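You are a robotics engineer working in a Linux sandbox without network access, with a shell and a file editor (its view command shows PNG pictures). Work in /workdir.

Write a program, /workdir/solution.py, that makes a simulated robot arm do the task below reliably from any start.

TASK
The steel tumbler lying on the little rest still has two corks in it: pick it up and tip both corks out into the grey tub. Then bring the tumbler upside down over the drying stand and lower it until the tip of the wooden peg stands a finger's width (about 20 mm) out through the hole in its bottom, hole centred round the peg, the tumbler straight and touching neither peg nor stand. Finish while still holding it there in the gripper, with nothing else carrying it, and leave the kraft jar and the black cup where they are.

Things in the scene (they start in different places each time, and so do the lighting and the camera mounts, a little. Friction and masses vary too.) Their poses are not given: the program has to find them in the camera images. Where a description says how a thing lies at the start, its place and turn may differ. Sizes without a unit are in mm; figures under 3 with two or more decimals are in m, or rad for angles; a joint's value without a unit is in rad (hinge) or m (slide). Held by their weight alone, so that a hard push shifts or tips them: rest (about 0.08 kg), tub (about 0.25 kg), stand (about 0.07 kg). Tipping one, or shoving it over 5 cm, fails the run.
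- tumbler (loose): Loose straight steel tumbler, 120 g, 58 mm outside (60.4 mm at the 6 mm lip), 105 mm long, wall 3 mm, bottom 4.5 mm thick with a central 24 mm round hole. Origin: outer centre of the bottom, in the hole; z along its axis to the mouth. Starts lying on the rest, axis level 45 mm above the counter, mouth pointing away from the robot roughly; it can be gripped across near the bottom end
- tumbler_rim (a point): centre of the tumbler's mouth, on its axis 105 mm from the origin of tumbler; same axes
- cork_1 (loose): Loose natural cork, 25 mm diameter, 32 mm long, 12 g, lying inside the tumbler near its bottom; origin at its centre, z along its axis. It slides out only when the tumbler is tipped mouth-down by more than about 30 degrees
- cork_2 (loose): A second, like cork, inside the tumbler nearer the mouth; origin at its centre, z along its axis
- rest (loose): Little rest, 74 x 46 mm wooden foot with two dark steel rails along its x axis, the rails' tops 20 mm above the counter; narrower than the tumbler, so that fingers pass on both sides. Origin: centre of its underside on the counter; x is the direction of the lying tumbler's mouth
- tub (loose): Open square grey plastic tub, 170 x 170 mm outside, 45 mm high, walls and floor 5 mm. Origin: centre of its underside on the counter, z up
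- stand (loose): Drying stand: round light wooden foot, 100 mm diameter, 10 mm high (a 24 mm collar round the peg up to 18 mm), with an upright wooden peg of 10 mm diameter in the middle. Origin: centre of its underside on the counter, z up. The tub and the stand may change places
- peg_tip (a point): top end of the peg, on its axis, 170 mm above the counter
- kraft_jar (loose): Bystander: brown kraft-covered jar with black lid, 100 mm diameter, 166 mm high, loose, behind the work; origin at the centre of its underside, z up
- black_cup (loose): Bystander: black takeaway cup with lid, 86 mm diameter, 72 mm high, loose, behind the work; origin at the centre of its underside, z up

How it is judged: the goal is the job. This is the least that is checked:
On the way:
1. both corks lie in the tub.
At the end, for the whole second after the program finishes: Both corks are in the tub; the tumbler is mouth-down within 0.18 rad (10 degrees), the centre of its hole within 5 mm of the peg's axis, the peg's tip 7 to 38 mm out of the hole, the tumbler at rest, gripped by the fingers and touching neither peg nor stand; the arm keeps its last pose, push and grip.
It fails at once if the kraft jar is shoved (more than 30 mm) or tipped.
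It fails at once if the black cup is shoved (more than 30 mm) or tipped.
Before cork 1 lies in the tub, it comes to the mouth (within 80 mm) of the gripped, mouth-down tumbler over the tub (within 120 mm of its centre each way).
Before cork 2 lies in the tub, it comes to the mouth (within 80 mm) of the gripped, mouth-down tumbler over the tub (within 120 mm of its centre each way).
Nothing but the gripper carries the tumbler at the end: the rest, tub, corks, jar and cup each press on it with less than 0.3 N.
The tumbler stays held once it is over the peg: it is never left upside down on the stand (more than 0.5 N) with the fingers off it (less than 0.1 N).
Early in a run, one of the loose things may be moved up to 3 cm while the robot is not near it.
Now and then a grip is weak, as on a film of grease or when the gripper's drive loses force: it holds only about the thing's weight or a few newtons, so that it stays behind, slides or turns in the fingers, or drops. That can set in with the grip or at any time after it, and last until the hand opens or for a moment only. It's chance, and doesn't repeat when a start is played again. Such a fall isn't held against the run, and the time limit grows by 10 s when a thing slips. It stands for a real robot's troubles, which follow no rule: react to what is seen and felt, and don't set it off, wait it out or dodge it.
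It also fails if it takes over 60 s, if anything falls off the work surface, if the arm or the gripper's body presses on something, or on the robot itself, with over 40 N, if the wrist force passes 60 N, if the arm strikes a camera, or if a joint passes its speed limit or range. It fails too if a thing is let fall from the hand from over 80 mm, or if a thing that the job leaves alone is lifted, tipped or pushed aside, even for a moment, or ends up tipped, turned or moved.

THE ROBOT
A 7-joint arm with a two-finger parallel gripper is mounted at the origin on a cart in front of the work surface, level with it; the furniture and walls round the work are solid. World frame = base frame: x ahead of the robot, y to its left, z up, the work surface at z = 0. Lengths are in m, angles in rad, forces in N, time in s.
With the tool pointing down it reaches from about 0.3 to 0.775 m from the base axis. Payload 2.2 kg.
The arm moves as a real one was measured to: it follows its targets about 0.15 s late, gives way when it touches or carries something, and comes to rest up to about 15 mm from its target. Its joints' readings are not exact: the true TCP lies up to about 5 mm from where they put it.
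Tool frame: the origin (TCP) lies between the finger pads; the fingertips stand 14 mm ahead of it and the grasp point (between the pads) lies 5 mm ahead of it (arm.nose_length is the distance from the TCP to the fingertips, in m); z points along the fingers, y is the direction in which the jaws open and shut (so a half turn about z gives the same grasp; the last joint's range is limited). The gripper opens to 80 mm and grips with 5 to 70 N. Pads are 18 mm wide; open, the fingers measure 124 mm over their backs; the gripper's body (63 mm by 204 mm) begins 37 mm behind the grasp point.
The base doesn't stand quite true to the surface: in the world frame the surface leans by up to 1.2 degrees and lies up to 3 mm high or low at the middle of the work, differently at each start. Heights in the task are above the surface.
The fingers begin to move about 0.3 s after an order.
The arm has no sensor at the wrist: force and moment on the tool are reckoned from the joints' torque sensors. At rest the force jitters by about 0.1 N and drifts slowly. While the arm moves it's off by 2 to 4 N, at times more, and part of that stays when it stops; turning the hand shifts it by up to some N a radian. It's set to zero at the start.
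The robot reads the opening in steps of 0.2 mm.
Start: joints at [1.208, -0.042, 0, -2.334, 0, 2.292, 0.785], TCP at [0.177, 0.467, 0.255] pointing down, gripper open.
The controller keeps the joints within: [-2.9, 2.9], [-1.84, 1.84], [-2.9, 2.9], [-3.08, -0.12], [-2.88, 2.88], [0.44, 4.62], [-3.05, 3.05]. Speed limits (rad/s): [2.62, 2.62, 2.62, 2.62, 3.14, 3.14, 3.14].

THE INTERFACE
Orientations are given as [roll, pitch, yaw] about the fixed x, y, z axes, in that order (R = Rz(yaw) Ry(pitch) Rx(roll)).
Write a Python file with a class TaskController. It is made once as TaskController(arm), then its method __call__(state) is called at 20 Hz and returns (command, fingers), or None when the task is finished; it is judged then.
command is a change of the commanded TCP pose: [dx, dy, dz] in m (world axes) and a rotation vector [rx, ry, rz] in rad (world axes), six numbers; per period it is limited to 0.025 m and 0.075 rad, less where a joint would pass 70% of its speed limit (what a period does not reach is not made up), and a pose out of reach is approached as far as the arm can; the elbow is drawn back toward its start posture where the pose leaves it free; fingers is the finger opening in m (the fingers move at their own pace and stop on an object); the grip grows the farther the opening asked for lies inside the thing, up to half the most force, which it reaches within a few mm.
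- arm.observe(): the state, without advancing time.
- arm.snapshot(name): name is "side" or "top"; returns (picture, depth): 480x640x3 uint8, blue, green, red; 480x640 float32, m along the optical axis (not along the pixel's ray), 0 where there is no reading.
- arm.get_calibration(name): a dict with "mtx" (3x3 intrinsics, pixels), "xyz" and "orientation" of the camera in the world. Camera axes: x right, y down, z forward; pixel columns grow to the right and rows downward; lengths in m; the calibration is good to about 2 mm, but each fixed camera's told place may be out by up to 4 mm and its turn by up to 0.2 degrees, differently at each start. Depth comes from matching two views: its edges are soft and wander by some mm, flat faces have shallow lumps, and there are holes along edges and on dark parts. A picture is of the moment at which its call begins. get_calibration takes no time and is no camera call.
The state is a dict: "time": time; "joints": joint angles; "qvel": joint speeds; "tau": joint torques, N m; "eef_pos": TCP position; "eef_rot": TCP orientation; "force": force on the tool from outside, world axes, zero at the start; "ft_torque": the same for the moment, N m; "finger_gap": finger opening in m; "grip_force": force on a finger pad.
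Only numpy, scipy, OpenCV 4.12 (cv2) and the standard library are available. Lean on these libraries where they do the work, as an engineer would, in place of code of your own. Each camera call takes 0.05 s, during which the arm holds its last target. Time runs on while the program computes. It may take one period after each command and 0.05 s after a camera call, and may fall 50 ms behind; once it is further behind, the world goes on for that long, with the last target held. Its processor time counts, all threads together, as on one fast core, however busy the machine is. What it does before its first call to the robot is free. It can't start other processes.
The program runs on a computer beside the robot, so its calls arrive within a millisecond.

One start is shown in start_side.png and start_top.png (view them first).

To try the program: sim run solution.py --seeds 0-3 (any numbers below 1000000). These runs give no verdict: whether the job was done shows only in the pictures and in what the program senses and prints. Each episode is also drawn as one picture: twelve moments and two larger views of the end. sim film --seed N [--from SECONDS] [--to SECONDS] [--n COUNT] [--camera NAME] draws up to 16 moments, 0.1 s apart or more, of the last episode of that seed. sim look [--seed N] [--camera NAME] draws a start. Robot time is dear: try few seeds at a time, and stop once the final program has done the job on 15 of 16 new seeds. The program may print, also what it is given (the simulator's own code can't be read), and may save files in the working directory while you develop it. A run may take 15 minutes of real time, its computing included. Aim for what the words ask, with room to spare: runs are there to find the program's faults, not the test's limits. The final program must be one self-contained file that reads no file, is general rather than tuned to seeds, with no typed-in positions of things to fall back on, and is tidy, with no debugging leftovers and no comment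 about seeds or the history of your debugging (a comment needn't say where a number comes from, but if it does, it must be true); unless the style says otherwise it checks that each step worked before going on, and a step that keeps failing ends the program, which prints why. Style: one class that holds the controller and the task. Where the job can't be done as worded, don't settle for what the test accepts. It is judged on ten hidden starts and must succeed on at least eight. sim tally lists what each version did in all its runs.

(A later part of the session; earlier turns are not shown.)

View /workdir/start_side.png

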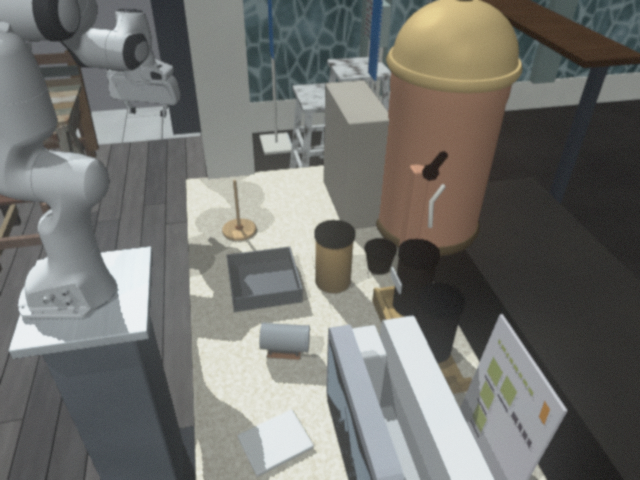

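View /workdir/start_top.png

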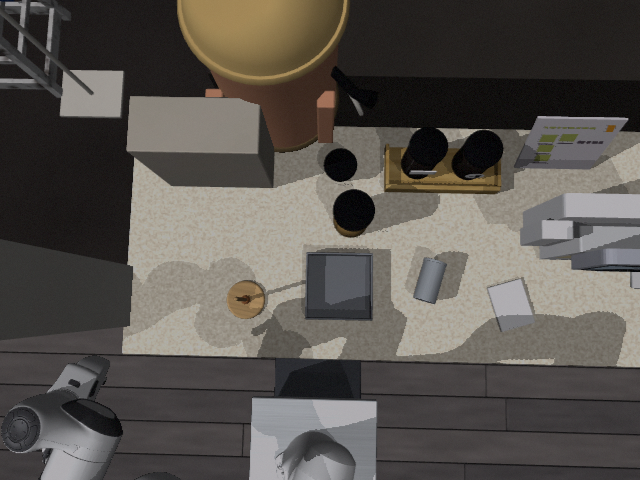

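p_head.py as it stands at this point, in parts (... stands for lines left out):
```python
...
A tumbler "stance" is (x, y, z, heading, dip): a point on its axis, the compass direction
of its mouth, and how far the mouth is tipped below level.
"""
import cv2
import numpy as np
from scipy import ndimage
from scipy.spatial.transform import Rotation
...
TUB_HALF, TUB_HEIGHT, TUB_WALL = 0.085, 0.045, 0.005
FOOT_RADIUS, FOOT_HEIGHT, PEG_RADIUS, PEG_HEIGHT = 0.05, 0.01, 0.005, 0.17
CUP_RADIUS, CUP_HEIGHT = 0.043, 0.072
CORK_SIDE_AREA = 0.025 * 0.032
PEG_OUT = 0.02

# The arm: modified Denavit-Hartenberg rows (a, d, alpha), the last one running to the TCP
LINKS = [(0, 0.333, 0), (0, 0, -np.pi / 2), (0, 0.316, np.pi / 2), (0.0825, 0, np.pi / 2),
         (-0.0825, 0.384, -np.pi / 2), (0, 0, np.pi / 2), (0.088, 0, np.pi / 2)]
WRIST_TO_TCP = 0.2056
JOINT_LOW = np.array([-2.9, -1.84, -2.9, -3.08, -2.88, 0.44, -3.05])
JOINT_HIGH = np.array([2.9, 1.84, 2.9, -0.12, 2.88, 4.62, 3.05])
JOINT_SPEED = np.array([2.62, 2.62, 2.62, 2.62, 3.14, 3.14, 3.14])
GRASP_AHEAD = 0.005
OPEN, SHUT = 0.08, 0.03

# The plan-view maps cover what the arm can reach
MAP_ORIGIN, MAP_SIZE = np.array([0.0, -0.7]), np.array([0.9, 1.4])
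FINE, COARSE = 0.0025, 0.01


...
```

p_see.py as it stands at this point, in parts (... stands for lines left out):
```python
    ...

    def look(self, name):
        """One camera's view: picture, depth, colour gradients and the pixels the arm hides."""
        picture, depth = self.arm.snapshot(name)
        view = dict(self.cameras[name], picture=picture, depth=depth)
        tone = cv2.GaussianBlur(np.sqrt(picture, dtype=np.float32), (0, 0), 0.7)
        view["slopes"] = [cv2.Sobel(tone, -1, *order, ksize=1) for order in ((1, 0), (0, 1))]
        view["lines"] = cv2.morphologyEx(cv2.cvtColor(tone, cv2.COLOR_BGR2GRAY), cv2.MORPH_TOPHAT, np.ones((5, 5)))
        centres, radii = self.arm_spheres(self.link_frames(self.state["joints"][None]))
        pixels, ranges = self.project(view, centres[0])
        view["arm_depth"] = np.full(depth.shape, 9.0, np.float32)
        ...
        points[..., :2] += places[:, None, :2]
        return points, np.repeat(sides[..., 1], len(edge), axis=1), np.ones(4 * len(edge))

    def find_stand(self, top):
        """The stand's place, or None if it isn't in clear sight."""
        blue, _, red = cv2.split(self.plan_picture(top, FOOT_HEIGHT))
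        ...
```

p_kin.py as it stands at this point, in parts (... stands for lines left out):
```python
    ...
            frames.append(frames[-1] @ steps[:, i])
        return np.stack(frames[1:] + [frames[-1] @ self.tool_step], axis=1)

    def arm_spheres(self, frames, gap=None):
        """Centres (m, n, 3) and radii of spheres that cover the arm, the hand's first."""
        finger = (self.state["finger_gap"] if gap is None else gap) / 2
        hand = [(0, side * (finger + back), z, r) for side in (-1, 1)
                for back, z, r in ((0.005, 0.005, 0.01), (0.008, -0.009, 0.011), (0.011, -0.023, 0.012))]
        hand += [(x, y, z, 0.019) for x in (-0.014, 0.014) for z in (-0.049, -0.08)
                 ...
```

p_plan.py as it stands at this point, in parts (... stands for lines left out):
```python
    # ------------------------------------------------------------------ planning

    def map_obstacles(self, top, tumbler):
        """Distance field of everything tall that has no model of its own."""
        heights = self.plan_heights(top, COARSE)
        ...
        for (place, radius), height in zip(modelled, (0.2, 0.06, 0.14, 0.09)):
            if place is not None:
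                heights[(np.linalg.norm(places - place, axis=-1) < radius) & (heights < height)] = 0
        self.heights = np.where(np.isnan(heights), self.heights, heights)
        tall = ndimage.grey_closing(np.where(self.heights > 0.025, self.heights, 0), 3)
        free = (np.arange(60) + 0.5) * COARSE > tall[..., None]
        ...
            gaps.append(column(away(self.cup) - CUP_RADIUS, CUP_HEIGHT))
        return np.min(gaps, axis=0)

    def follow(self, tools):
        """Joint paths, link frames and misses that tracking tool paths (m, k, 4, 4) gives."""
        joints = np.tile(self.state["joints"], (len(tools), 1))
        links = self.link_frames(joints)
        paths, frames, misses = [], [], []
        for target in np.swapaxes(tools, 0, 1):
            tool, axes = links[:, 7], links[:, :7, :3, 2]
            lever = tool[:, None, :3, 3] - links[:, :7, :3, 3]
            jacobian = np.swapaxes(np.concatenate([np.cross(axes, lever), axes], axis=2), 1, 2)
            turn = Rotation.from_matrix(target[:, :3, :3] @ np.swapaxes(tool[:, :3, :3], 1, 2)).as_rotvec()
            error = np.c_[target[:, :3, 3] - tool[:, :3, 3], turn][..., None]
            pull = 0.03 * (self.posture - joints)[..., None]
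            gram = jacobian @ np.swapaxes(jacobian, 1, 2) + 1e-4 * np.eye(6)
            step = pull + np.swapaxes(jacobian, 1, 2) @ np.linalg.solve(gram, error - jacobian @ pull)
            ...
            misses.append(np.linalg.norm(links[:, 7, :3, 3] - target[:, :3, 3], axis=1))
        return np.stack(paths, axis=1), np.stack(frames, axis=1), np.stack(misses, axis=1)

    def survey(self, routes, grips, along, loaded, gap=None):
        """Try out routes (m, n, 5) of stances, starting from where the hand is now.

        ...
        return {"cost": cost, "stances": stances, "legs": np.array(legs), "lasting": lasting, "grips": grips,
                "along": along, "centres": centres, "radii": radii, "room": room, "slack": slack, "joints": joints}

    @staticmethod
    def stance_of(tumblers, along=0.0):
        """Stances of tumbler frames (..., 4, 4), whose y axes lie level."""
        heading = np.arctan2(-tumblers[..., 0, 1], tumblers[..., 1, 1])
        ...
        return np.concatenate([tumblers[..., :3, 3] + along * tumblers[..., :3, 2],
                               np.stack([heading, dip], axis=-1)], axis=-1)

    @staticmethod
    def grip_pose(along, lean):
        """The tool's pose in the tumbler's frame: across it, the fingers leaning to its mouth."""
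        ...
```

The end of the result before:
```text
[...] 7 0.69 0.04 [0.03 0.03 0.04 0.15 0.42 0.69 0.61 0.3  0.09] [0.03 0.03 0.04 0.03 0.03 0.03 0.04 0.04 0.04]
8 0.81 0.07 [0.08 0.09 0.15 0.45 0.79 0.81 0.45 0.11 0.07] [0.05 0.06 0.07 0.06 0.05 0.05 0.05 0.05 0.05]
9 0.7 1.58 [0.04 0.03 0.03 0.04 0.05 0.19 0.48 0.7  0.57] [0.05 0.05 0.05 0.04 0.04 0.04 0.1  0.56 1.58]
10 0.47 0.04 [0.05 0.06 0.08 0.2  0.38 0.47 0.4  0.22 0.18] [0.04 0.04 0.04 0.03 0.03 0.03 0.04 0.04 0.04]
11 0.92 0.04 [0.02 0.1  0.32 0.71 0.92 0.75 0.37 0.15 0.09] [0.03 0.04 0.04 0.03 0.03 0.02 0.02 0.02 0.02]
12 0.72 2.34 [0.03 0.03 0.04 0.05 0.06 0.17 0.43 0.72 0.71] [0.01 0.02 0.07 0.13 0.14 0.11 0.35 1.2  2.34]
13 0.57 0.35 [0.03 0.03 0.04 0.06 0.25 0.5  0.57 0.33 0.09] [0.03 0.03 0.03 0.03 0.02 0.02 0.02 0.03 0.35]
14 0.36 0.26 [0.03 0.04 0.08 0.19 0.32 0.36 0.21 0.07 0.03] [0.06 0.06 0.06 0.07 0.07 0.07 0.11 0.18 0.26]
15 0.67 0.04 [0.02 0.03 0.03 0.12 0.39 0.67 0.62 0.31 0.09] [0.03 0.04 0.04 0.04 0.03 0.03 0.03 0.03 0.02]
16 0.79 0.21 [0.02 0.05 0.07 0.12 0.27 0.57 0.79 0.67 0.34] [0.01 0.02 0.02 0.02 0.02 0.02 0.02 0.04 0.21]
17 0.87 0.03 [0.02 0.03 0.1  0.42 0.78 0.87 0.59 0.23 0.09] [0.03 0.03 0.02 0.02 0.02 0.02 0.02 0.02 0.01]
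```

```bash
cd /workdir; cat > p_main.py <<'E'
class TaskController:
    """The task is one generator, stepped once a period; a failed check raises RuntimeError."""

    def __init__(self, arm):
        self.arm = arm
        self.random = np.random.default_rng(0)
        self.cells = self.cell_centres(FINE)
        self.link_steps = np.array([
            frame([a, -d * np.sin(alpha), d * np.cos(alpha)], Rotation.from_euler("x", alpha).as_matrix())
            for a, d, alpha in LINKS])
        self.tool_step = frame(WRIST_TO_TCP * UP, Rotation.from_euler("z", -np.pi / 4).as_matrix())
        self.state = arm.observe()
        self.posture = self.state["joints"].copy()
        self.cameras = {}
        self.calibrate()

        self.tool = self.link_frames(self.posture[None])[0, 7]  # where the joints say the tool is
        self.goal = self.tool     # where it should be
        self.sent = self.tool     # where the arm has been told to put it
        self.due = self.tool      # where an arm with nothing but lag would have it by now
        self.on_the_way = self.tool
        self.trim = np.zeros(6)   # what friction and load take off the orders
        self.trimming = True
        self.fingers = OPEN

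        self.heights = np.zeros(np.rint(MAP_SIZE / COARSE).astype(int))
        self.distances = self.stand = self.tub = self.cup = None
        self.rest = None          # the tumbler's stance on its rest
        self.tumbler = None       # its last known stance
        self.grip = self.grip_pose(*GRIPS[0])
        self.held_gap = None      # the finger opening while it is held
        self.emptied = False
        self.steps = self.job()

    def __call__(self, state):
        periods = max(1, round((state["time"] - self.state["time"]) / PERIOD))
        self.state = state
        self.tool = self.link_frames(state["joints"][None])[0, 7]
        for _ in range(periods):
            self.due = self.moved(self.due, 0.35 * self.difference(self.on_the_way, self.due))
            self.on_the_way = self.sent
        if self.trimming:
            self.trim += 0.25 * (self.difference(self.due, self.tool) - self.trim)
        try:
            next(self.steps)
        except StopIteration:
            return None
        step = self.difference(self.moved(self.goal, self.trim), self.sent)
        step[:3] *= 0.024 / max(np.linalg.norm(step[:3]), 0.024)
        step[3:] *= 0.072 / max(np.linalg.norm(step[3:]), 0.072)
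        self.sent = self.moved(self.sent, step)
        return (step.reshape(2, 3) @ self.base[:3, :3]).ravel(), self.fingers

    # ------------------------------------------------------------------ the task

    def job(self):
        for attempt in range(ATTEMPTS):
            try:
                if attempt:
                    yield from self.recover()
                if self.rest is None:
                    self.take_stock()
                yield from self.pick_up()
                if not self.emptied:
                    yield from self.empty()
                else:
                    yield from self.inspect()
                if not self.emptied:
                    self.report("stopping: the tumbler has been tipped out, but the tub doesn't show two corks")
                    return
                yield from self.hang()
                return
            except RuntimeError as trouble:
                self.report(trouble)
        self.report(f"stopping: {ATTEMPTS} attempts have failed")

    def report(self, message):
        print(f"{self.state['time']:.1f} s: {message}")

    def take_stock(self):
        """Find everything from the start pose, and line the side camera up on the stand."""
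        top = self.look("top")
        self.update_things(top)
        if self.stand is None or self.tub is None:
            raise RuntimeError("can't find the stand and the tub")
        seen = self.fit_outline([self.look("side")], self.stand_outline, self.stand, [0.005, 0.009], count=200)[0]
        self.cameras["side"]["pose"][:2, 3] += self.stand - seen
        self.tumbler = self.rest = self.find_tumbler([top])
        self.map_obstacles(top)

    def pick_up(self):
        """Have a fresh look from close by, grip the tumbler and lift it."""
        yield from self.go_to_lookout()
        views = [self.look("top"), self.look("side")]
        self.update_things(views[0])
        self.tumbler = self.find_tumbler(views)
        self.map_obstacles(views[0])

        self.fingers, plan = self.plan_grasp()
        yield from self.travel(plan, last_leg=2)
        yield from self.settle(0.002, 0.6)
        yield from self.travel(plan, first_leg=3, force_limit=10.0)
        yield from self.settle(0.001, 0.8)
        self.grip = plan["grip"]
        yield from self.close_hand()

        if np.linalg.norm(self.tumbler[:2] - self.stand) > RADIUS:
            lifted = self.here(LENGTH / 2) + [0, 0, 0.04, 0, 0]
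            yield from self.travel(self.choose(self.survey([[lifted]], [0.08], LENGTH / 2), "lift the tumbler"))
        if self.state["grip_force"] < FIRM_GRIP:
            raise RuntimeError("the grip has gone weak")
        top = self.look("top")
        self.update_things(top)
        self.map_obstacles(top)

    def close_hand(self):
        """Close the fingers, letting the arm yield, and check what they hold."""
        self.fingers, self.trimming = SHUT, False
        for period in range(30):
            yield
            if period > 12 and self.state["grip_force"] > FIRM_GRIP:
                break
        yield from self.wait(0.15)
        self.trimming = True
        if abs(self.state["finger_gap"] - 2 * RADIUS) > 0.006 or self.state["grip_force"] < FIRM_GRIP:
            raise RuntimeError("no firm grip on the tumbler")
        self.held_gap = self.state["finger_gap"]

    def open_hand(self):
        self.held_gap, self.fingers, self.trimming = None, OPEN, False
        for _ in range(25):
            yield
            if self.state["finger_gap"] > OPEN - 0.003:
                break
        self.trimming = True

    def empty(self):
        """Tip the tumbler over the tub, again and more steeply if a cork is missing."""
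        for dips in ((1.45, 1.2), (1.55, 1.35)):
            start, routes = self.here(LENGTH), []
            for heading, height, dip in product(start[3] + np.arange(-4.5, 4.6, 0.25), (0.12, 0.23), dips):
                mouth = self.tub[:2] - 0.012 * np.array([np.cos(heading), np.sin(heading)])
                routes.append([[*start[:2], height, start[3], -0.1], [*mouth, height, heading, -0.1],
                               [*mouth, 0.088, heading, 0.25], [*mouth, 0.062, heading, dip],
                               [*mouth, 0.095, heading, dip]])
            plans = self.survey(routes, [0.2, 0.28, 0.2, 0.1, 0.04], LENGTH)
            plans["cost"] += dips[0] - plans["stances"][:, -1, 4]
            yield from self.travel(self.choose(plans, "pour"))
            if (yield from self.inspect()) >= 2:
                self.emptied = True
                return

    def inspect(self):
        """Draw back to where the cameras see tub, stand and tumbler; returns the corks in the tub."""
        start, routes = self.here(LENGTH), []
        for reach, bearing, turn, lap in product((0.37, 0.46), np.arange(-0.75, 0.8, 0.25),
                                                 (-1.3, -0.7, 0, 0.7, 1.3), (0, 2 * np.pi * np.sign(start[3]))):
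            risen = [*start[:2], max(start[2], CARRY_HEIGHT), *start[3:]]
            routes.append([risen, [reach * np.cos(bearing), reach * np.sin(bearing), CARRY_HEIGHT,
                                   bearing + turn + lap, np.pi / 2]])
        plans = self.survey(routes, [0.2, 0.28], LENGTH)
        floor = np.vstack([ring(r, 0.02, 12)[0] for r in (0.05, 0.1)]) + [*self.tub[:2], 0]
        body = apply(plans["tumblers"][:, -1], np.vstack([ring(RADIUS, z, 6)[0] for z in (0, LENGTH)]))
        plans["cost"] += (30 * self.hidden_share(plans, "top", floor, with_load=True)
                          + 10 * self.hidden_share(plans, "top", ring(0.07, 0.01, 12)[0] + [*self.stand, 0], True)
                          + 6 * self.hidden_share(plans, "side", body))
        yield from self.travel(self.choose(plans, "a view of the tub"))
        yield from self.wait(0.2)
        views = [self.look("top"), self.look("side")]
        self.update_things(views[0])
        self.measure_grip(views, turned=True)
        return self.count_corks(views[0])

    def hang(self):
        """Bring the tumbler over the peg and lower it, centring the hole by camera on the way."""
        start, routes = self.here(0.0), []
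        hover = CARRY_HEIGHT + LENGTH
        for heading, dip in product(start[3] + np.arange(-4.6, 4.7, 0.2), (np.pi / 2, 0.7)):
            risen = [*start[:2], max(start[2], hover), *start[3:]]
            midway = [*(start[:2] + self.stand) / 2, hover, (start[3] + heading) / 2, dip]
            routes.append([risen, midway, [*self.stand, hover, heading, np.pi / 2],
                           [*self.stand, PEG_HEIGHT - PEG_OUT, heading, np.pi / 2]])
        plans = self.survey(routes, [0.2, 0.28, 0.28, 0.1])
        bottom = ring(RADIUS + 0.004, PEG_HEIGHT - PEG_OUT, 12)[0] + [*self.stand, 0]
        plans["cost"] += 15 * self.hidden_share(plans, "top", bottom) + 5 * self.hidden_share(plans, "side", bottom)
        yield from self.travel(self.choose(plans, "the peg"), last_leg=2)
        yield from self.centre(hover, 0.1, 0.008)
        yield from self.centre(PEG_HEIGHT + 0.02, 0.08, 0.002)
        yield from self.centre(PEG_HEIGHT - PEG_OUT, 0.03, 0.0012, final=True)

    def centre(self, height, speed, tolerance, final=False):
        """Servo the hole onto the peg's axis at the given height."""
        for tries in range(6):
            self.trimming = True
            stance = np.array([*self.stand, height, self.here(0.0)[3], np.pi / 2])
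            if np.linalg.norm(self.here(0.0)[:3] - stance[:3]) > 0.0003:
                plans = self.survey([[stance]], [speed])
                yield from self.travel(self.choose(plans, "lower the tumbler"), force_limit=7.0)
            yield from self.settle(tolerance / 2, 1.0)
            if final:
                yield from self.come_to_rest()
            views = [self.look("top"), self.look("side")]
            miss = self.measure_grip(views)[:3, 3] - stance[:3]
            if np.hypot(*miss[:2]) < tolerance + 0.0004 * tries and abs(miss[2]) < 0.005 + 0.001 * tries:
                if final:
                    self.report(f"done: hole {1000 * np.hypot(*miss[:2]):.1f} mm off the peg's axis, "
                                f"peg {1000 * (PEG_OUT - miss[2]):.0f} mm out")
                return
        raise RuntimeError("the hole won't stay centred on the peg")

    def recover(self):
        """Lay the tumbler back on its rest if it is still held, then let go and back off."""
        self.goal, self.trimming = self.tool, True
        yield from self.wait(0.3, checked=False)
        if self.held_gap is not None and self.state["finger_gap"] > self.held_gap - 0.004:
            self.held_gap = self.state["finger_gap"]
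            self.grip[1, 3] = 0.0  # the fingers centre it, whatever the cameras say
            start, routes = self.here(LENGTH / 2), []
            for height, lap in product((0.1, 0.27), (-2 * np.pi, 0, 2 * np.pi)):
                laid = self.rest + [0, 0, 0.002, lap, 0]
                routes.append([[*start[:2], max(start[2], height), *start[3:]], [*laid[:2], height, laid[3], 0],
                               laid + [0, 0, 0.02, 0, 0], laid])
            yield from self.travel(self.choose(self.survey(routes, [0.15, 0.28, 0.2, 0.05], LENGTH / 2), "the rest"))
            yield from self.settle(0.002, 0.6)
        if self.fingers == SHUT:
            self.tumbler = self.here(LENGTH / 2)
            yield from self.open_hand()

    def go_to_lookout(self):
        """Take the empty hand to a place near the tumbler that leaves it in the top camera's sight."""
        start, routes = self.here(LENGTH / 2), []
        bearing, reach = np.arctan2(*self.tumbler[1::-1]), np.linalg.norm(self.tumbler[:2])
        on_rest = np.linalg.norm(self.tumbler[:3] - self.rest[:3]) < 0.03
        heading = self.tumbler[3] if on_rest else bearing
        heading += 2 * np.pi * round((start[3] - heading) / (2 * np.pi))
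        asides = (0, -0.3, 0.3) if on_rest else (0, -0.4, 0.4, -0.8, 0.8)
        for back, aside, height, travel, lap in product((0.12, 0.17), asides, (0.15, 0.25), (0.15, 0.26),
                                                        (-2 * np.pi, 0, 2 * np.pi)):
            place = max(reach - back, 0.3) * np.array([np.cos(bearing + aside), np.sin(bearing + aside)])
            routes.append([[*start[:2], max(start[2], travel), *start[3:]],
                           [*place, max(travel, height), heading + lap, 0], [*place, height, heading + lap, 0]])
        plans = self.survey(routes, [0.15, 0.35, 0.25], LENGTH / 2)
        size = 0.085 if on_rest else 0.15
        patch = np.vstack([ring(r, 0.05, 12)[0] for r in (size / 2, size)]) + [*self.tumbler[:2], 0]
        plans["cost"] += 20 * self.hidden_share(plans, "top", patch)
        yield from self.travel(self.choose(plans, "a view of the tumbler"))

    def plan_grasp(self):
        """The finger opening and the plan of the best way to grip the tumbler as it is."""
        standing = self.tumbler[4] > 1.3
        if self.tumbler[4] < -1.3:
            raise RuntimeError("the tumbler stands mouth-up, and no grip could turn it over from there")
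        headings = np.arange(-np.pi, np.pi, np.pi / 8) if standing else [self.tumbler[3]]
        routes, grips, extra = [], [], []
        for rank, flipped in product(range(len(GRIPS)), (False, True)):
            grip = self.grip_pose(*GRIPS[rank]) @ np.diag([-1, -1, 1, 1] if flipped else [1, 1, 1, 1])
            start = self.stance_of(self.goal @ np.linalg.inv(grip), LENGTH / 2)
            for heading, lap, height in product(headings, (-2 * np.pi, 0, 2 * np.pi), (0.13, 0.25)):
                stance = np.r_[self.tumbler[:3], heading + lap, self.tumbler[4]]
                if abs(stance[3] - start[3]) > (3.2 if standing else 4.7) or standing and height < 0.2:
                    continue
                back = np.r_[-(stance_frame(stance) @ grip)[:3, 2], 0, 0]
                ready = stance + 0.06 * back
                routes.append([[*start[:2], max(start[2], height), *start[3:]],
                               [*ready[:2], max(ready[2], height), *ready[3:]], stance + 0.045 * back, stance])
                grips.append(grip)
                extra.append(2.0 * rank + flipped)
        options = []
        for opening, penalty in ((OPEN, 0.0), (0.072, 3.0)):
            plans = self.survey(routes, [0.2, 0.25, 0.15, 0.06], LENGTH / 2, np.array(grips), opening)
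            plans["cost"] += np.array(extra) + penalty
            options.append((plans["cost"].min(), opening, plans))
        _, opening, plans = min(options, key=lambda option: option[0])
        return opening, self.choose(plans, "grip the tumbler")

    # ------------------------------------------------------------------ motion

    @staticmethod
    def difference(pose, other):
        """Shift and rotation vector that take other to pose."""
        turn = Rotation.from_matrix(pose[:3, :3] @ other[:3, :3].T).as_rotvec()
        return np.r_[pose[:3, 3] - other[:3, 3], turn]

    @staticmethod
    def moved(pose, step):
        return frame(pose[:3, 3] + step[:3], Rotation.from_rotvec(step[3:]).as_matrix() @ pose[:3, :3])

    def here(self, along):
        """The stance that the present goal gives a tumbler in the hand."""
        return self.stance_of(self.goal @ np.linalg.inv(self.grip), along)

    def check_hold(self):
        if self.held_gap is not None and self.state["finger_gap"] < self.held_gap - 0.004:
            raise RuntimeError("the tumbler has slipped out of the fingers")

    def wait(self, seconds, checked=True):
        for _ in range(round(seconds / PERIOD)):
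            yield
            if checked:
                self.check_hold()

    def travel(self, plan, first_leg=0, last_leg=np.inf, force_limit=18.0):
        """Run some legs of a plan with rounded corners, feeling for knocks and slips."""
        steps = np.flatnonzero((plan["legs"] >= first_leg) & (plan["legs"] <= last_leg))
        times = np.r_[0, np.cumsum(plan["lasting"][steps] + 1e-6)]
        ticks = np.arange(-0.25, times[-1] + 0.35, PERIOD)
        stances = np.array([np.interp(ticks, times, column)
                            for column in plan["stances"][steps[0]:steps[-1] + 2].T]).T
        stances = ndimage.gaussian_filter1d(stances, 2.5, axis=0, mode="nearest", radius=5)
        calm = self.state["force"]
        for self.goal in stance_frame(stances, plan["along"]) @ plan["grip"]:
            yield from self.wait(PERIOD)
            if np.linalg.norm(self.state["force"] - calm) > force_limit:
                raise RuntimeError("the hand has run into something")

    def settle(self, tolerance, patience):
        """Wait until the tool has stayed at its goal for a moment."""
        steady = 0
        for _ in range(round(patience / PERIOD)):
            error = self.difference(self.goal, self.tool)
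            steady = (steady + 1) * (np.linalg.norm(error[:3]) < tolerance and np.linalg.norm(error[3:]) < 0.02)
            if steady > 3:
                return
            yield from self.wait(PERIOD)

    def come_to_rest(self):
        """Let the elbow finish its drift, then stop correcting so that the arm stands still."""
        for _ in range(8):
            before = self.state["joints"]
            yield from self.wait(0.25)
            if np.max(abs(self.state["joints"] - before)) < 0.008:
                break
        self.trimming = False
        yield from self.wait(0.4)

E
python3 - <<'E'
s=open('p_head.py').read()
s=s.replace('import cv2\n','from itertools import product\n\nimport cv2\n')
s=s.replace('''CORK_SIDE_AREA = 0.025 * 0.032
PEG_OUT = 0.02
''','''
# The job
PEG_OUT = 0.02
CARRY_HEIGHT = PEG_HEIGHT + 0.03  # of the tumbler's mouth
ATTEMPTS = 5
FIRM_GRIP = 15.0
# Distance from the bottom and lean of the fingers. The first is near the centre of mass, so
# that gravity hardly twists the grip; the others keep the hand higher, for tight places.
GRIPS = [(0.043, 0.1), (0.028, 0.2), (0.018, 0.42)]
''')
s=s.replace("GRASP_AHEAD = 0.005\n","ELBOW_PULL = np.array([0, 0.6, 0.6, 0.6, 0.6, 0.6, 0])  # toward the start posture, per second\nGRASP_AHEAD = 0.005\n")
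open('p_head.py','w').write(s)

s=open('p_see.py').read()
s=s.replace('''        picture, depth = self.arm.snapshot(name)
        view = dict(self.cameras[name], picture=picture, depth=depth)
''','''        links = self.link_frames(self.arm.observe()["joints"][None])
        picture, depth = self.arm.snapshot(name)
        view = dict(self.cameras[name], picture=picture, depth=depth, tool=links[0, 7])
''').replace('self.arm_spheres(self.link_frames(self.state["joints"][None]))','self.arm_spheres(links, self.state["finger_gap"])')
a=s.index('    def find_stand')
s=s[:a]+'''    def update_things(self, top):
        """Take over the places of those things that are in clear sight."""
        for name, place in (("cup", self.find_cup(top)), ("stand", self.find_stand(top)),
                            ("tub", self.find_tub(top))):
            known = getattr(self, name)
            if place is not None and (known is None or np.linalg.norm(place[:2] - known[:2]) < 0.06):
                setattr(self, name, place)

    def find_stand(self, top):
        """The stand's place, or None if it isn't in clear sight."""
        flat = np.nan_to_num(self.plan_heights(top, COARSE)) < 0.03
        warmth = self.warmth(self.plan_picture(top, FOOT_HEIGHT)).clip(0, 0.3) * self.refine(flat)
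        score, place, _ = self.best_match(warmth, self.disc(FOOT_RADIUS))
        place, support, shown = self.fit_outline([top], self.stand_outline, place, [0.003, 0.003], count=80)
        return place if score > 0.06 and support[0] > 0.4 and shown[0] > 0.75 else None

    def find_tub(self, top):
        """The tub's place and turn, or None if it isn't in clear sight."""
        def walls(x, y):
            gap = abs(np.maximum(abs(x), abs(y)) - TUB_HALF + TUB_WALL / 2)
            return gap < 0.006, (gap > 0.014) & (gap < 0.028)

        heights = self.plan_heights(top, MEDIUM)
        low = np.where(heights < 0.055, heights, 0.008).clip(0, 0.025)
        score, place, turn = self.best_match(low, walls, np.arange(0, np.pi / 2, np.pi / 24))
        place, support, shown = self.fit_outline([top], self.tub_outline, [*place, turn], [0.005, 0.005, 0.06])
        return place if score > 0.005 and support[0] > 0.4 and shown[0] > 0.7 else None

    def find_cup(self, top):
        """The black cup's place, or None if it isn't in clear sight."""
        grey = self.plan_picture(top, CUP_HEIGHT).mean(axis=2)
        heights = self.plan_heights(top, COARSE)
        level = ~(abs(heights - CUP_HEIGHT) > 0.03) & (ndimage.maximum_filter(np.nan_to_num(heights), 3) < 0.11)
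        score, place, _ = self.best_match((grey > 0) * (grey < 55) * self.refine(level), self.disc(CUP_RADIUS))
        hidden = not self.in_sight(top, ring(CUP_RADIUS, CUP_HEIGHT, 12)[0][None] + [*place, 0]).all()
        return place if score > 0.6 and not hidden else None

    def find_tumbler(self, views):
        """The loose tumbler's stance about its middle: on its rest, or however it has fallen."""
        def body(x, y):
            gap = np.maximum(abs(x) - LENGTH / 2, abs(y) - RADIUS)
            return gap < -0.003, (gap > 0.004) & (gap < 0.018)

        def height_at(place):
            return np.median(heights[np.linalg.norm(places - place, axis=-1) < 0.013])

        def fit(stance, spread, views):
            def outline(trials, eye):
                return self.tumbler_outline(stance_frame(trials, LENGTH / 2), eye)
            stance, support, _ = self.fit_outline(views, outline, stance, spread, 12, 200, pull=0.3)
            return support[0], stance

        places = self.cell_centres(MEDIUM)
        heights = self.plan_heights(views[0], MEDIUM)
        gaps = ndimage.distance_transform_edt(np.isnan(heights), return_indices=True)
        heights = np.where(gaps[0] < 3, heights[tuple(gaps[1])], 0.0)
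        heights[ndimage.maximum_filter(heights, 5) > 0.14] = 0
        if self.cup is not None:
            heights[np.linalg.norm(places - self.cup, axis=-1) < CUP_RADIUS + 0.005] = 0
        lying, place, turn = self.best_match(heights.clip(0, 0.05), body, np.arange(0, np.pi, np.pi / 18))
        standing, spot, _ = self.best_match(heights.clip(0.05, 0.09), self.disc(RADIUS))
        if standing > 0.022 and lying < 0.034:
            on_foot = np.linalg.norm(spot - self.stand) < RADIUS
            middle = LENGTH / 2 + (FOOT_HEIGHT if on_foot else TUB_WALL / 2)
            support, stance = fit([*spot, middle, 0, np.pi / 2], [0.005, 0.005, 0.002, 1e-6, 1e-6], views)
            if not self.shows_bottom(views[0], stance_frame(stance, LENGTH / 2)) and not on_foot:
                stance[4] = -np.pi / 2
        elif lying > 0.02:
            expected = 0.0 if self.tumbler is None else self.tumbler[3]
            turn += np.pi * round((expected - turn) / np.pi)
            ahead = 0.03 * np.array([np.cos(turn), np.sin(turn)])
            dip = np.arctan2(height_at(place - ahead) - height_at(place + ahead), 0.06)
            middle = max(height_at(place) - RADIUS / np.cos(dip), RADIUS)
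            on_rest = self.rest is None or (np.linalg.norm(place - self.rest[:2]) < 0.045 and abs(dip) < 0.2
                                            and abs(middle - REST_AXIS_HEIGHT) < 0.009)
            if on_rest:
                guess = [*place, REST_AXIS_HEIGHT, turn, 0]
                support, stance = fit(guess, [0.005, 0.005, 1e-6, 0.1, 1e-6], views[:1])
                self.rest = stance
            else:
                support, stance = fit([*place, middle, turn, dip], [0.005, 0.005, 0.002, 0.1, 0.06], views)
                stance[2] = max(stance[2], RADIUS)
                reverse = stance * [1, 1, 1, 1, -1] + [0, 0, 0, np.pi, 0]
                if self.lip_line(views[0], reverse) > self.lip_line(views[0], stance) + 0.08:
                    stance = reverse
        else:
            raise RuntimeError("can't find the tumbler")
        if support < 0.3:
            raise RuntimeError("can't make out how the tumbler lies")
        return stance

    def lip_line(self, top, stance):
        """How dark the thin line is where the lip of a lying tumbler would begin."""
        band = [[-RADIUS * np.cos(angle), RADIUS * np.sin(angle), LENGTH - z]
                for angle, z in product(np.linspace(-0.8, 0.8, 17), (0.005, 0.006, 0.007, 0.008))]
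        tone = np.sqrt(top["picture"].mean(axis=2, dtype=np.float32))
        darkness = cv2.morphologyEx(tone, cv2.MORPH_BLACKHAT, np.ones((3, 3)))
        pixels = self.project(top, apply(stance_frame([stance], LENGTH / 2), np.array(band)))[0]
        return sample(darkness, pixels).mean()

    def shows_bottom(self, top, pose):
        """Whether the top camera sees the hole's edge on a tumbler with this pose."""
        points, tangents = ring(HOLE_RADIUS, 0, 24)
        return self.edge_support(top, apply(pose[None], points), tangents @ pose[:3, :3].T).mean() > 0.18

    def measure_grip(self, views, turned=False):
        """Fit the held, mouth-down tumbler to the views, update the grip and return its pose."""
        def poses(trials):
            swing = Rotation.from_euler("y", trials[:, 3:]).as_matrix()
            return expected @ frame(trials[:, :3] + pivot - swing @ pivot, swing)

        def outline(trials, eye):
            return self.tumbler_outline(poses(trials), eye)

        expected = views[0]["tool"] @ np.linalg.inv(self.grip)
        pivot = self.grip[2, 3] * UP
        spread = [0.004, 0.004, 0.005, 0.07 if turned else 1e-6]
        fits = []
        for slide in np.arange(0, pivot[2], 0.012):
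            fit, support, shown = self.fit_outline(views, outline, [0, 0, slide, 0], spread, 10, 160, pull=0.5)
            fits.append((support @ shown - 0.02 * (abs(fit[2]) > 0.012), fit, support, shown))
        _, fit, support, shown = max(fits, key=lambda option: option[0])
        if turned:
            # Only a clear side view can tell the turn, and a slight one is not told from noise.
            fit *= (shown[1] > 0.6) * np.array([1, 1, 1, abs(fit[3]) > 0.05])
        elif support[0] < 0.3 or shown[0] < 0.5:
            raise RuntimeError("the top camera doesn't show the tumbler's bottom where it should be")
        pose = poses(fit[None])[0]
        self.grip = np.linalg.inv(pose) @ views[0]["tool"]
        if self.grip[2, 3] < 0.006:
            raise RuntimeError("the tumbler has slid to the very edge of the pads")
        return pose

    def count_corks(self, top):
        """How many corks lie in the tub; a patch too long for one cork counts as two."""
        x, y = np.mgrid[-53:54, -53:54] * 0.0015
        c, s = np.cos(self.tub[2]), np.sin(self.tub[2])
        points = np.dstack([self.tub[0] + c * x - s * y, self.tub[1] + s * x + c * y, np.full(x.shape, 0.025)])
        warmth = self.warmth(sample(top["picture"], self.project(top, points)[0]).astype(np.float32))
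        mask = ndimage.binary_opening(warmth > np.median(warmth) + 0.14, iterations=2)
        corks = 0
        for contour in cv2.findContours(mask.astype(np.uint8), cv2.RETR_EXTERNAL, cv2.CHAIN_APPROX_NONE)[0]:
            area, span = cv2.contourArea(contour) * 0.0015 ** 2, 2 * cv2.minEnclosingCircle(contour)[1] * 0.0015
            corks += int(area > 1.5e-4) + int(span > 0.047)
        return corks

    @staticmethod
    def warmth(picture):
        """How much redder than blue each pixel is, whatever its brightness."""
        return (picture[..., 2] - picture[..., 0]) / (picture[..., 2] + picture[..., 0] + 10)

    @staticmethod
    def refine(coarse):
        """A coarse plan view on the fine grid."""
        return np.kron(coarse, np.ones((round(COARSE / FINE),) * 2))

'''
open('p_see.py','w').write(s)
s=open('p_head.py').read().replace("FINE, COARSE = 0.0025, 0.01","FINE, MEDIUM, COARSE = 0.0025, 0.005, 0.01");open('p_head.py','w').write(s)
s=open('p_kin.py').read().replace("frames, gap=None)","frames, gap)").replace('''        finger = (self.state["finger_gap"] if gap is None else gap) / 2\n''','').replace("(finger + back)","(gap / 2 + back)");open('p_kin.py','w').write(s)

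s=open('p_plan.py').read()
a=s.index('    def map_obstacles');b=s.index('        self.heights = np.where')
s=s[:a]+'''    def map_obstacles(self, top):
        """Update the distance field of everything tall that has no model of its own."""
        heights = self.plan_heights(top, COARSE)
        places = self.cell_centres(COARSE)
        for place, radius, height in ((self.stand, 0.03, 0.2), (self.tub, 0.125, 0.06), (self.cup, 0.055, 0.09),
                                      (self.tumbler, 0.08, 0.14)):
            if place is not None:
                heights[(np.linalg.norm(places - place[:2], axis=-1) < radius) & (heights < height)] = 0
'''+s[b:]
s=s.replace('''    def follow(self, tools):
        """Joint paths, link frames and misses that tracking tool paths (m, k, 4, 4) gives."""''','''    def follow(self, tools, lasting):
        """Joint paths, link frames and misses that the arm's tracking of tool paths (m, k, 4, 4) gives."""''')
s=s.replace("for target in np.swapaxes(tools, 0, 1):","for target, seconds in zip(np.swapaxes(tools, 0, 1), np.c_[np.zeros(len(tools)), lasting].T):")
s=s.replace("pull = 0.03 * (self.posture - joints)[..., None]","pull = (seconds[:, None] * ELBOW_PULL * (self.posture - joints))[..., None]")
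a=s.index('    def survey');b=s.index('    @staticmethod\n    def stance_of')
s=s[:a]+'''    def survey(self, routes, speeds, along=0.0, grips=None, gap=None):
        """Try out routes (m, n, 5) of stances on the arm model, from the present goal onward.

        Each plan's cost grows with its time and with nearness to things and to the joints' ends.
        """
        routes = np.array(routes, float)
        grips = np.broadcast_to(self.grip if grips is None else grips, (len(routes), 4, 4))
        keys = np.concatenate([self.stance_of(self.goal @ np.linalg.inv(grips), along)[:, None], routes], axis=1)
        dense, legs = [keys[:, :1]], []
        for leg in range(routes.shape[1]):
            start, end = keys[:, leg, None], keys[:, leg + 1, None]
            count = int(np.max(abs(end - start) / [0.018, 0.018, 0.018, 0.1, 0.1])) + 1
            share = np.linspace(0, 1, count + 1)[1:, None]
            part = start + share * (end - start)
            reach = [np.linalg.norm(p[..., :2], axis=-1, keepdims=True) for p in (start, end, part)]
            part[..., :2] *= (reach[0] + share * (reach[1] - reach[0])) / reach[2]  # swing round the base
            dense.append(part)
            legs += [leg] * count
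        stances = np.concatenate(dense + [keys[:, -1:]] * 4, axis=1)  # the elbow drifts on at the end
        tumblers = stance_frame(stances, along)
        tools = tumblers @ grips[:, None]
        strides = np.diff(stances, axis=1)[:, :len(legs)]
        lasting = np.maximum(np.linalg.norm(strides[..., :3], axis=2) / np.array(speeds)[legs],
                             np.linalg.norm(strides[..., 3:], axis=2) / TURN_SPEED)
        joints, links, misses = self.follow(tools, np.pad(lasting, ((0, 0), (0, 4)), constant_values=0.5))
        lasting = np.maximum(lasting, np.max(abs(np.diff(joints, axis=1)) / JOINT_SPEED, axis=2)[:, :-4] / 0.45)

        centres, radii = self.arm_spheres(links.reshape(-1, 8, 4, 4), gap or self.state["finger_gap"])
        centres = centres.reshape(*misses.shape, -1, 3)
        room = self.clearance(centres[:, :, :FOREARM_SPHERES]) - radii[:FOREARM_SPHERES]
        own_base = np.hypot(centres[..., 0], centres[..., 1]) - radii - 0.12
        room = np.minimum(room.min(axis=2), own_base[..., :WRIST_SPHERES].min(axis=2))
        if self.held_gap is not None:
            wall = np.vstack([ring(RADIUS, z, 10)[0] for z in np.linspace(0, LENGTH, 4)])
            room = np.minimum(room, self.clearance(apply(tumblers, wall)).min(axis=2) + 0.008)
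        # A route is not blamed for the tight place it starts from.
        gone = np.linalg.norm(tools[..., :3, 3] - tools[:, :1, :3, 3], axis=2)
        room = (room + np.maximum(0.02 - room[:, :1], 0) * (1 - gone / 0.08).clip(0)).min(axis=1)
        slack = np.minimum(joints - JOINT_LOW, JOINT_HIGH - joints)
        slack[..., 5] -= 0.25  # a tightly folded wrist brings the hand against the forearm
        slack = slack[:, 3:].min(axis=(1, 2))
        cost = (0.3 * lasting.sum(axis=1) + 4 * (np.maximum(0.035 - room, 0) / 0.02) ** 2
                + 4 * (np.maximum(0.35 - slack, 0) / 0.25) ** 2)
        cost[(room < 0.001) | (slack < 0.04) | (misses.max(axis=1) > 0.015)] = np.inf
        return {"cost": cost, "stances": stances, "tumblers": tumblers, "legs": np.array(legs), "along": along,
                "lasting": lasting, "grips": grips, "centres": centres[:, -5], "radii": radii, "room": room, "slack": slack}

    @staticmethod
    def choose(plans, purpose):
        """The cheapest of the surveyed plans."""
        best = plans["cost"].argmin()
        if not np.isfinite(plans["cost"][best]):
            raise RuntimeError(f"no free way to {purpose}")
        return {"stances": plans["stances"][best], "lasting": plans["lasting"][best], "legs": plans["legs"],
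                "grip": plans["grips"][best].copy(), "along": plans["along"]}

'''+s[b:]
a=s.index('    @staticmethod\n    def hidden_share')
s=s[:a]+'''    def hidden_share(self, plans, camera, points, with_load=False):
        """For each plan, the share of the points that the arm hides from a camera at its end."""
        centres, radii = plans["centres"][:, FINGER_SPHERES:], plans["radii"][FINGER_SPHERES:]
        if with_load:
            load = apply(plans["tumblers"][:, -1], np.outer([0, LENGTH / 2, LENGTH], UP))
            centres, radii = np.concatenate([centres, load], axis=1), np.r_[radii, [0.045] * 3]
        rays = self.cameras[camera]["pose"][:3, 3] - points
        rays = (rays / np.linalg.norm(rays, axis=-1, keepdims=True))[..., None, :]
        offsets = centres[:, None] - points[..., None, :]
        ahead = np.sum(offsets * rays, axis=-1, keepdims=True).clip(0)
        return np.any(np.linalg.norm(offsets - ahead * rays, axis=-1) < radii, axis=2).mean(axis=1)

'''
open('p_plan.py','w').write(s)
s=open('p_head.py').read().replace("OPEN, SHUT = 0.08, 0.03\n","OPEN, SHUT = 0.08, 0.03\nTURN_SPEED = 1.0\nFINGER_SPHERES, WRIST_SPHERES, FOREARM_SPHERES = 6, 43, 49  # how many spheres reach up to each part\n");open('p_head.py','w').write(s)
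E
cat p_head.py p_main.py p_plan.py p_kin.py p_see.py | sed -e :a -e '/^\n*$/{$d;N;ba' -e '}' > solution.py; mkdir -p old; mv p_*.py exp.py old/
cat > devtail.py <<'E'


import pickle as _pk, os as _os
_Base = TaskController
class TaskController(_Base):
    DROP = None
    def __init__(s, arm):
        np.set_printoptions(suppress=True, linewidth=170, precision=3)
        s.log=[]; s.views=[]; s.weak=False
        super().__init__(arm)
    def __call__(s, st):
        try: r=super().__call__(st)
        except Exception:
            s.dump(); raise
        s.log.append((st,s.goal,s.tool,s.due,s.trim.copy()))
        if s.held_gap is not None and (st['grip_force']<25)!=s.weak:
            s.weak=not s.weak; s.report('GRIPFORCE %.1f gap %.4f'%(st['grip_force'],st['finger_gap']))
        if r is None or abs(st['time']-59)<.03: s.dump()
        return s.hook(r)
    def hook(s,r): return r
    def dump(s):
        n='%d_%d'%(s.rest[0]*100,-s.rest[1]*100) if s.rest is not None else 'none'
        print('dump',n)
        _pk.dump((s.log,s.views,s.cameras,s.base,s.stand,s.tub,s.cup,s.rest),open('/workdir/d/r_%s.pkl'%n,'wb'))
    def look(s,n):
        v=super().look(n); s.views.append((n,s.state,v['picture'],v['depth'],s.grip.copy())); return v
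    def choose(s,plans,purpose):
        b=plans['cost'].argmin()
        if purpose!='lower the tumbler': s.report('  %s: cost %.1f n=%d/%d T=%.1f %s'%(purpose,plans['cost'][b],np.isfinite(plans['cost']).sum(),len(plans['cost']),plans['lasting'][b].sum(),plans['stances'][b,-1])+(' room %.3f slack %.2f'%(plans['room'][b],plans['slack'][b]) if 'room' in plans else ''))
        return _Base.choose(plans,purpose)
    def fit_outline(s,*a,**k):
        s.lastfit=super().fit_outline(*a,**k); s.fits=getattr(s,'fits',[])[-3:]+[s.lastfit]; return s.lastfit
    def measure_grip(s,views,**k):
        s.fits=[]
        try: p=super().measure_grip(views,**k)
        finally: f=max(s.fits,key=lambda f:f[1]@f[2]); 
        s.report('  grip fit %s sup %s shown %s -> grip %s miss %s'%((f[0]*1000).round(1),f[1].round(2),f[2].round(2),(s.grip[:3,3]*1000).round(1),((p[:3,3]-[*s.stand,0])*1000).round(1))); return p
    def find_tumbler(s,v):
        r=super().find_tumbler(v); s.report('  tumbler %s sup %s'%(r,s.lastfit[1])); return r
    def update_things(s,top):
        o=(s.cup,s.stand,s.tub); super().update_things(top); n=(s.cup,s.stand,s.tub)
        s.report('  things '+' '.join('%s:%s'%(k,b if a is None else '-' if a is b else '%.1f'%(1000*np.linalg.norm(a[:2]-b[:2]))) for k,a,b in zip(('cup','stand','tub'),o,n)))
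    def count_corks(s,top):
        n=super().count_corks(top); s.report('  corks %d'%n); return n
E
cat solution.py devtail.py > dev.py; sim run dev.py --seeds 2-4
```

```text
seed 2: ran (60.08 s, 4.48 s of it while the program computed)
  peaks (forces smoothed over 0.04 s; joint_speed as a share of its limit): {'wrist_N': 7.76, 'joint_speed': 0.41}
  printed:
    0.1 s:   things cup:[ 0.716 -0.099] stand:[0.55 0.04] tub:[0.515 0.336 1.482]
    0.1 s:   tumbler [ 0.498 -0.264  0.045 -0.009 -0.   ] sup [0.596]
    0.1 s:   a view of the tumbler: cost 0.6 n=24/72 T=1.8 [ 0.387 -0.074  0.25  -0.009  0.   ] room 0.048 slack 0.31
    3.1 s:   things cup:2.5 stand:28.6 tub:4.8
    3.1 s:   tumbler [ 0.498 -0.264  0.045 -0.009 -0.   ] sup [0.598]
    3.1 s:   grip the tumbler: cost 0.6 n=8/18 T=2.0 [ 0.498 -0.264  0.045 -0.009 -0.   ] room 0.037 slack 0.34
    9.2 s:   lift the tumbler: cost 1.4 n=1/1 T=0.5 [ 0.498 -0.264  0.085 -0.009 -0.   ] room 0.024 slack 0.82
    10.3 s:   things cup:0.0 stand:0.1 tub:0.5
    10.3 s:   pour: cost inf n=0/148 T=7.6 [ 0.513  0.325  0.095 -4.509  1.45 ] room -0.065 slack 0.00
    10.3 s: no free way to pour
    11.2 s:   the rest: cost 1.0 n=2/6 T=0.7 [ 0.498 -0.264  0.047 -0.009 -0.   ] room 0.026 slack 0.80
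    13.6 s:   a view of the tumbler: cost 0.4 n=24/72 T=1.2 [ 0.313 -0.315  0.15  -0.009  0.   ] room 0.039 slack 0.44
    15.5 s:   things cup:0.0 stand:0.1 tub:0.5
    15.5 s:   tumbler [ 0.497 -0.262  0.045 -0.012 -0.   ] sup [0.593]
    15.5 s:   grip the tumbler: cost 0.5 n=11/18 T=1.8 [ 0.497 -0.262  0.045 -0.012 -0.   ] room 0.037 slack 0.44
    21.3 s:   lift the tumbler: cost 1.4 n=1/1 T=0.5 [ 0.497 -0.262  0.085 -0.012 -0.   ] room 0.024 slack 0.81
    22.1 s: GRIPFORCE 10.7 gap 0.0610
    22.1 s: GRIPFORCE 35.1 gap 0.0600
    22.4 s:   things cup:0.0 stand:0.0 tub:4.8
    22.4 s:   pour: cost inf n=0/148 T=7.6 [ 0.517  0.324  0.095 -4.512  1.45 ] room -0.065 slack 0.00
    22.4 s: no free way to pour
    23.2 s:   the rest: cost 1.0 n=2/6 T=0.7 [ 0.497 -0.262  0.047 -0.012 -0.   ] room 0.026 slack 0.79
    25.6 s:   a view of the tumbler: cost 0.4 n=24/72 T=1.2 [ 0.312 -0.312  0.15  -0.012  0.   ] room 0.039 slack 0.43
    27.5 s:   things cup:0.0 stand:0.1 tub:0.1
    27.5 s:   tumbler [ 0.498 -0.261  0.045 -0.021 -0.   ] sup [0.599]
    27.5 s:   grip the tumbler: cost 0.5 n=12/18 T=1.8 [ 0.498 -0.261  0.045 -0.021 -0.   ] room 0.037 slack 0.43
    33.2 s:   lift the tumbler: cost 1.4 n=1/1 T=0.5 [ 0.498 -0.261  0.085 -0.021 -0.   ] room 0.024 slack 0.81
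    34.4 s:   things cup:2.5 stand:0.1 tub:4.9
    34.4 s:   pour: cost inf n=0/148 T=7.6 [ 0.512  0.325  0.095 -4.521  1.45 ] room -0.065 slack 0.00
    34.4 s: no free way to pour
    35.1 s:   the rest: cost 1.0 n=2/6 T=0.7 [ 0.498 -0.261  0.047 -0.021 -0.   ] room 0.026 slack 0.79
    37.6 s:   a view of the tumbler: cost 0.4 n=24/72 T=1.2 [ 0.314 -0.312  0.15  -0.021  0.   ] room 0.039 slack 0.43
    39.5 s:   things cup:2.5 stand:0.0 tub:0.0
    39.5 s:   tumbler [ 0.497 -0.258  0.045 -0.042  0.   ] sup [0.596]
    39.5 s:   grip the tumbler: cost 0.5 n=12/18 T=1.8 [ 0.497 -0.258  0.045 -0.042  0.   ] room 0.037 slack 0.43
    45.2 s:   lift the tumbler: cost 1.4 n=1/1 T=0.5 [ 0.497 -0.258  0.085 -0.042  0.   ] room 0.024 slack 0.80
    46.3 s:   things cup:2.5 stand:0.0 tub:0.1
    46.3 s:   pour: cost inf n=0/148 T=7.6 [ 0.512  0.325  0.095 -4.542  1.45 ] room -0.064 slack 0.00
    46.3 s: no free way to pour
    47.1 s:   the rest: cost 1.0 n=2/6 T=0.7 [ 0.497 -0.258  0.047 -0.042  0.   ] room 0.026 slack 0.79
    49.5 s:   a view of the tumbler: cost 0.4 n=24/72 T=1.2 [ 0.433 -0.079  0.15  -0.042  0.   ] room 0.039 slack 0.38
    51.4 s:   things cup:2.5 stand:0.0 tub:4.9
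    51.4 s:   tumbler [ 0.496 -0.254  0.045 -0.023  0.   ] sup [0.615]
    51.4 s:   grip the tumbler: cost 0.5 n=11/18 T=1.8 [ 0.496 -0.254  0.045 -0.023  0.   ] room 0.037 slack 0.38
    57.1 s:   lift the tumbler: cost 1.4 n=1/1 T=0.5 [ 0.496 -0.254  0.085 -0.023  0.   ] room 0.024 slack 0.80
    58.3 s:   things cup:2.5 stand:0.0 tub:0.1
    58.3 s:   pour: cost inf n=0/148 T=7.6 [ 0.517  0.324  0.095 -4.523  1.45 ] room -0.065 slack 0.00
    58.3 s: no free way to pour
    58.3 s: stopping: 5 attempts have failed
    dump 49_25
seed 3: ran (28.63 s, 2.48 s of it while the program computed)
  peaks (forces smoothed over 0.04 s; joint_speed as a share of its limit): {'wrist_N': 3.11, 'joint_speed': 0.57}
  printed:
    0.1 s:   things cup:[ 0.599 -0.089] stand:[0.527 0.306] tub:[0.502 0.09  1.516]
    0.1 s:   tumbler [ 0.533 -0.364  0.045  0.294  0.   ] sup [0.591]
    0.1 s:   a view of the tumbler: cost 0.7 n=24/72 T=2.1 [ 0.455 -0.14   0.15   0.294  0.   ] room 0.033 slack 0.50
    3.4 s:   things cup:0.0 stand:0.0 tub:0.1
    3.4 s:   tumbler [ 0.533 -0.364  0.045  0.301  0.   ] sup [0.59]
    3.4 s:   grip the tumbler: cost 12.4 n=4/18 T=2.0 [ 0.533 -0.364  0.045  0.301  0.   ] room 0.007 slack 0.50
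    9.4 s:   lift the tumbler: cost 4.7 n=1/1 T=0.5 [ 0.533 -0.364  0.085  0.301  0.   ] room 0.014 slack 1.01
    10.6 s:   things cup:0.0 stand:0.0 tub:19.6
    10.6 s:   pour: cost 4.1 n=47/148 T=4.2 [0.486 0.079 0.095 1.801 1.45 ] room 0.018 slack 0.65
    16.0 s:   a view of the tub: cost 0.4 n=64/140 T=1.2 [0.325 0.177 0.2   1.8   1.571] room 0.048 slack 0.68
    18.2 s:   things cup:0.0 stand:0.0 tub:0.0
    18.2 s:   grip fit [ 5.7  5.  -2.2  0. ] sup [0.64 0.42] shown [1.   0.99] -> grip [-12.1  -5.   17.3] miss [-204.  -141.1  309.9]
    18.2 s:   corks 1
    18.2 s:   pour: cost 2.1 n=41/148 T=5.3 [0.486 0.079 0.095 1.8   1.55 ] room 0.037 slack 0.26
    24.8 s:   a view of the tub: cost 0.4 n=58/140 T=1.2 [0.325 0.177 0.2   1.8   1.571] room 0.041 slack 0.71
    27.0 s:   things cup:0.0 stand:0.1 tub:0.0
    27.0 s:   grip fit [ 0.   0.2 -0.5  0. ] sup [0.63 0.43] shown [1.   0.99] -> grip [-12.1  -5.2  17.8] miss [-198.4 -135.1  306.6]
    27.0 s:   corks 1
    27.0 s: stopping: the tumbler has been tipped out, but the tub doesn't show two corks
    dump 53_36
seed 4: ran (59.34 s, 4.44 s of it while the program computed)
  peaks (forces smoothed over 0.04 s; joint_speed as a share of its limit): {'wrist_N': 2.31, 'joint_speed': 0.47}
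  printed:
    0.1 s:   things cup:[ 0.676 -0.079] stand:[0.469 0.166] tub:[0.473 0.366 0.026]
    0.1 s:   tumbler [ 0.567 -0.218  0.045  0.061  0.   ] sup [0.615]
    0.1 s:   a view of the tumbler: cost 0.5 n=24/72 T=1.7 [ 0.436 -0.03   0.25   0.061  0.   ] room 0.048 slack 0.47
    3.0 s:   things cup:0.0 stand:0.0 tub:0.0
    3.0 s:   tumbler [ 0.567 -0.218  0.045  0.063  0.   ] sup [0.616]
    3.0 s:   grip the tumbler: cost 0.6 n=9/18 T=2.0 [ 0.567 -0.218  0.045  0.063  0.   ] room 0.037 slack 0.49
    9.0 s:   lift the tumbler: cost 1.4 n=1/1 T=0.5 [ 0.567 -0.218  0.085  0.063  0.   ] room 0.024 slack 0.99
    10.2 s:   things cup:0.0 stand:0.0 tub:18.1
    10.2 s:   pour: cost inf n=0/148 T=7.4 [ 0.467  0.371  0.095 -4.437  1.45 ] room -0.060 slack 0.00
    10.2 s: no free way to pour
    11.0 s:   the rest: cost 1.0 n=2/6 T=0.7 [ 0.567 -0.218  0.047  0.063  0.   ] room 0.026 slack 0.98
    13.4 s:   a view of the tumbler: cost 0.4 n=24/72 T=1.2 [ 0.408 -0.157  0.15   0.063  0.   ] room 0.039 slack 0.40
    15.2 s:   things cup:0.0 stand:0.0 tub:0.0
    15.2 s:   tumbler [ 0.567 -0.216  0.045  0.055  0.   ] sup [0.611]
    15.2 s:   grip the tumbler: cost 0.5 n=12/18 T=1.7 [ 0.567 -0.216  0.045  0.055  0.   ] room 0.037 slack 0.40
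    20.9 s:   lift the tumbler: cost 1.4 n=1/1 T=0.5 [ 0.567 -0.216  0.085  0.055  0.   ] room 0.024 slack 0.99
    22.1 s:   things cup:0.0 stand:0.1 tub:0.1
    22.1 s:   pour: cost inf n=0/148 T=7.4 [ 0.467  0.371  0.095 -4.445  1.45 ] room -0.060 slack 0.00
    22.1 s: no free way to pour
    22.8 s:   the rest: cost 1.0 n=2/6 T=0.7 [ 0.567 -0.216  0.047  0.055  0.   ] room 0.026 slack 0.97
    25.2 s:   a view of the tumbler: cost 0.4 n=24/72 T=1.2 [ 0.408 -0.155  0.15   0.055  0.   ] room 0.039 slack 0.40
    27.0 s:   things cup:0.0 stand:0.0 tub:0.0
    27.0 s:   tumbler [ 0.563 -0.213  0.045  0.03   0.   ] sup [0.618]
    27.0 s:   grip the tumbler: cost 0.5 n=12/18 T=1.7 [ 0.563 -0.213  0.045  0.03   0.   ] room 0.037 slack 0.40
    32.7 s:   lift the tumbler: cost 1.4 n=1/1 T=0.5 [ 0.563 -0.213  0.085  0.03   0.   ] room 0.024 slack 0.97
    33.8 s:   things cup:0.0 stand:0.1 tub:0.1
    33.8 s:   pour: cost inf n=0/148 T=7.4 [ 0.467  0.371  0.095 -4.47   1.45 ] room -0.059 slack 0.00
    33.8 s: no free way to pour
    34.6 s:   the rest: cost 1.0 n=2/6 T=0.7 [ 0.563 -0.213  0.047  0.03   0.   ] room 0.026 slack 0.95
    37.0 s:   a view of the tumbler: cost 0.4 n=24/72 T=1.2 [ 0.404 -0.153  0.15   0.03   0.   ] room 0.039 slack 0.38
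    38.9 s:   things cup:0.0 stand:0.1 tub:0.0
    38.9 s:   tumbler [ 0.566 -0.211  0.045  0.006  0.   ] sup [0.63]
    38.9 s:   grip the tumbler: cost 0.5 n=12/18 T=1.7 [ 0.566 -0.211  0.045  0.006  0.   ] room 0.037 slack 0.38
    44.5 s:   lift the tumbler: cost 1.4 n=1/1 T=0.5 [ 0.566 -0.211  0.085  0.006  0.   ] room 0.024 slack 0.98
    45.7 s:   things cup:0.0 stand:0.1 tub:0.0
    45.7 s:   pour: cost inf n=0/148 T=7.4 [ 0.467  0.37   0.095 -4.494  1.45 ] room -0.057 slack 0.00
    45.7 s: no free way to pour
    46.4 s:   the rest: cost 1.0 n=2/6 T=0.7 [ 0.566 -0.211  0.047  0.006  0.   ] room 0.026 slack 0.96
    48.9 s:   a view of the tumbler: cost 0.4 n=24/72 T=1.2 [ 0.407 -0.151  0.15   0.006  0.   ] room 0.039 slack 0.39
    50.7 s:   things cup:0.0 stand:0.0 tub:0.0
    50.7 s:   tumbler [ 0.566 -0.208  0.045 -0.028 -0.   ] sup [0.635]
    50.7 s:   grip the tumbler: cost 0.5 n=11/18 T=1.7 [ 0.566 -0.208  0.045 -0.028 -0.   ] room 0.037 slack 0.39
    56.4 s:   lift the tumbler: cost 1.4 n=1/1 T=0.5 [ 0.566 -0.208  0.085 -0.028 -0.   ] room 0.024 slack 0.97
    57.5 s:   things cup:0.0 stand:0.0 tub:0.1
    57.5 s:   pour: cost inf n=0/148 T=7.6 [ 0.466  0.37   0.095 -4.528  1.45 ] room -0.059 slack 0.00
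    57.5 s: no free way to pour
    57.5 s: stopping: 5 attempts have failed
    dump 56_20
seed 2 drawn, picture: /workdir/pics/film_25_2.png
seed 3 drawn, picture: /workdir/pics/film_25_3.png
seed 4 drawn, picture: /workdir/pics/film_25_4.png
3 run
```

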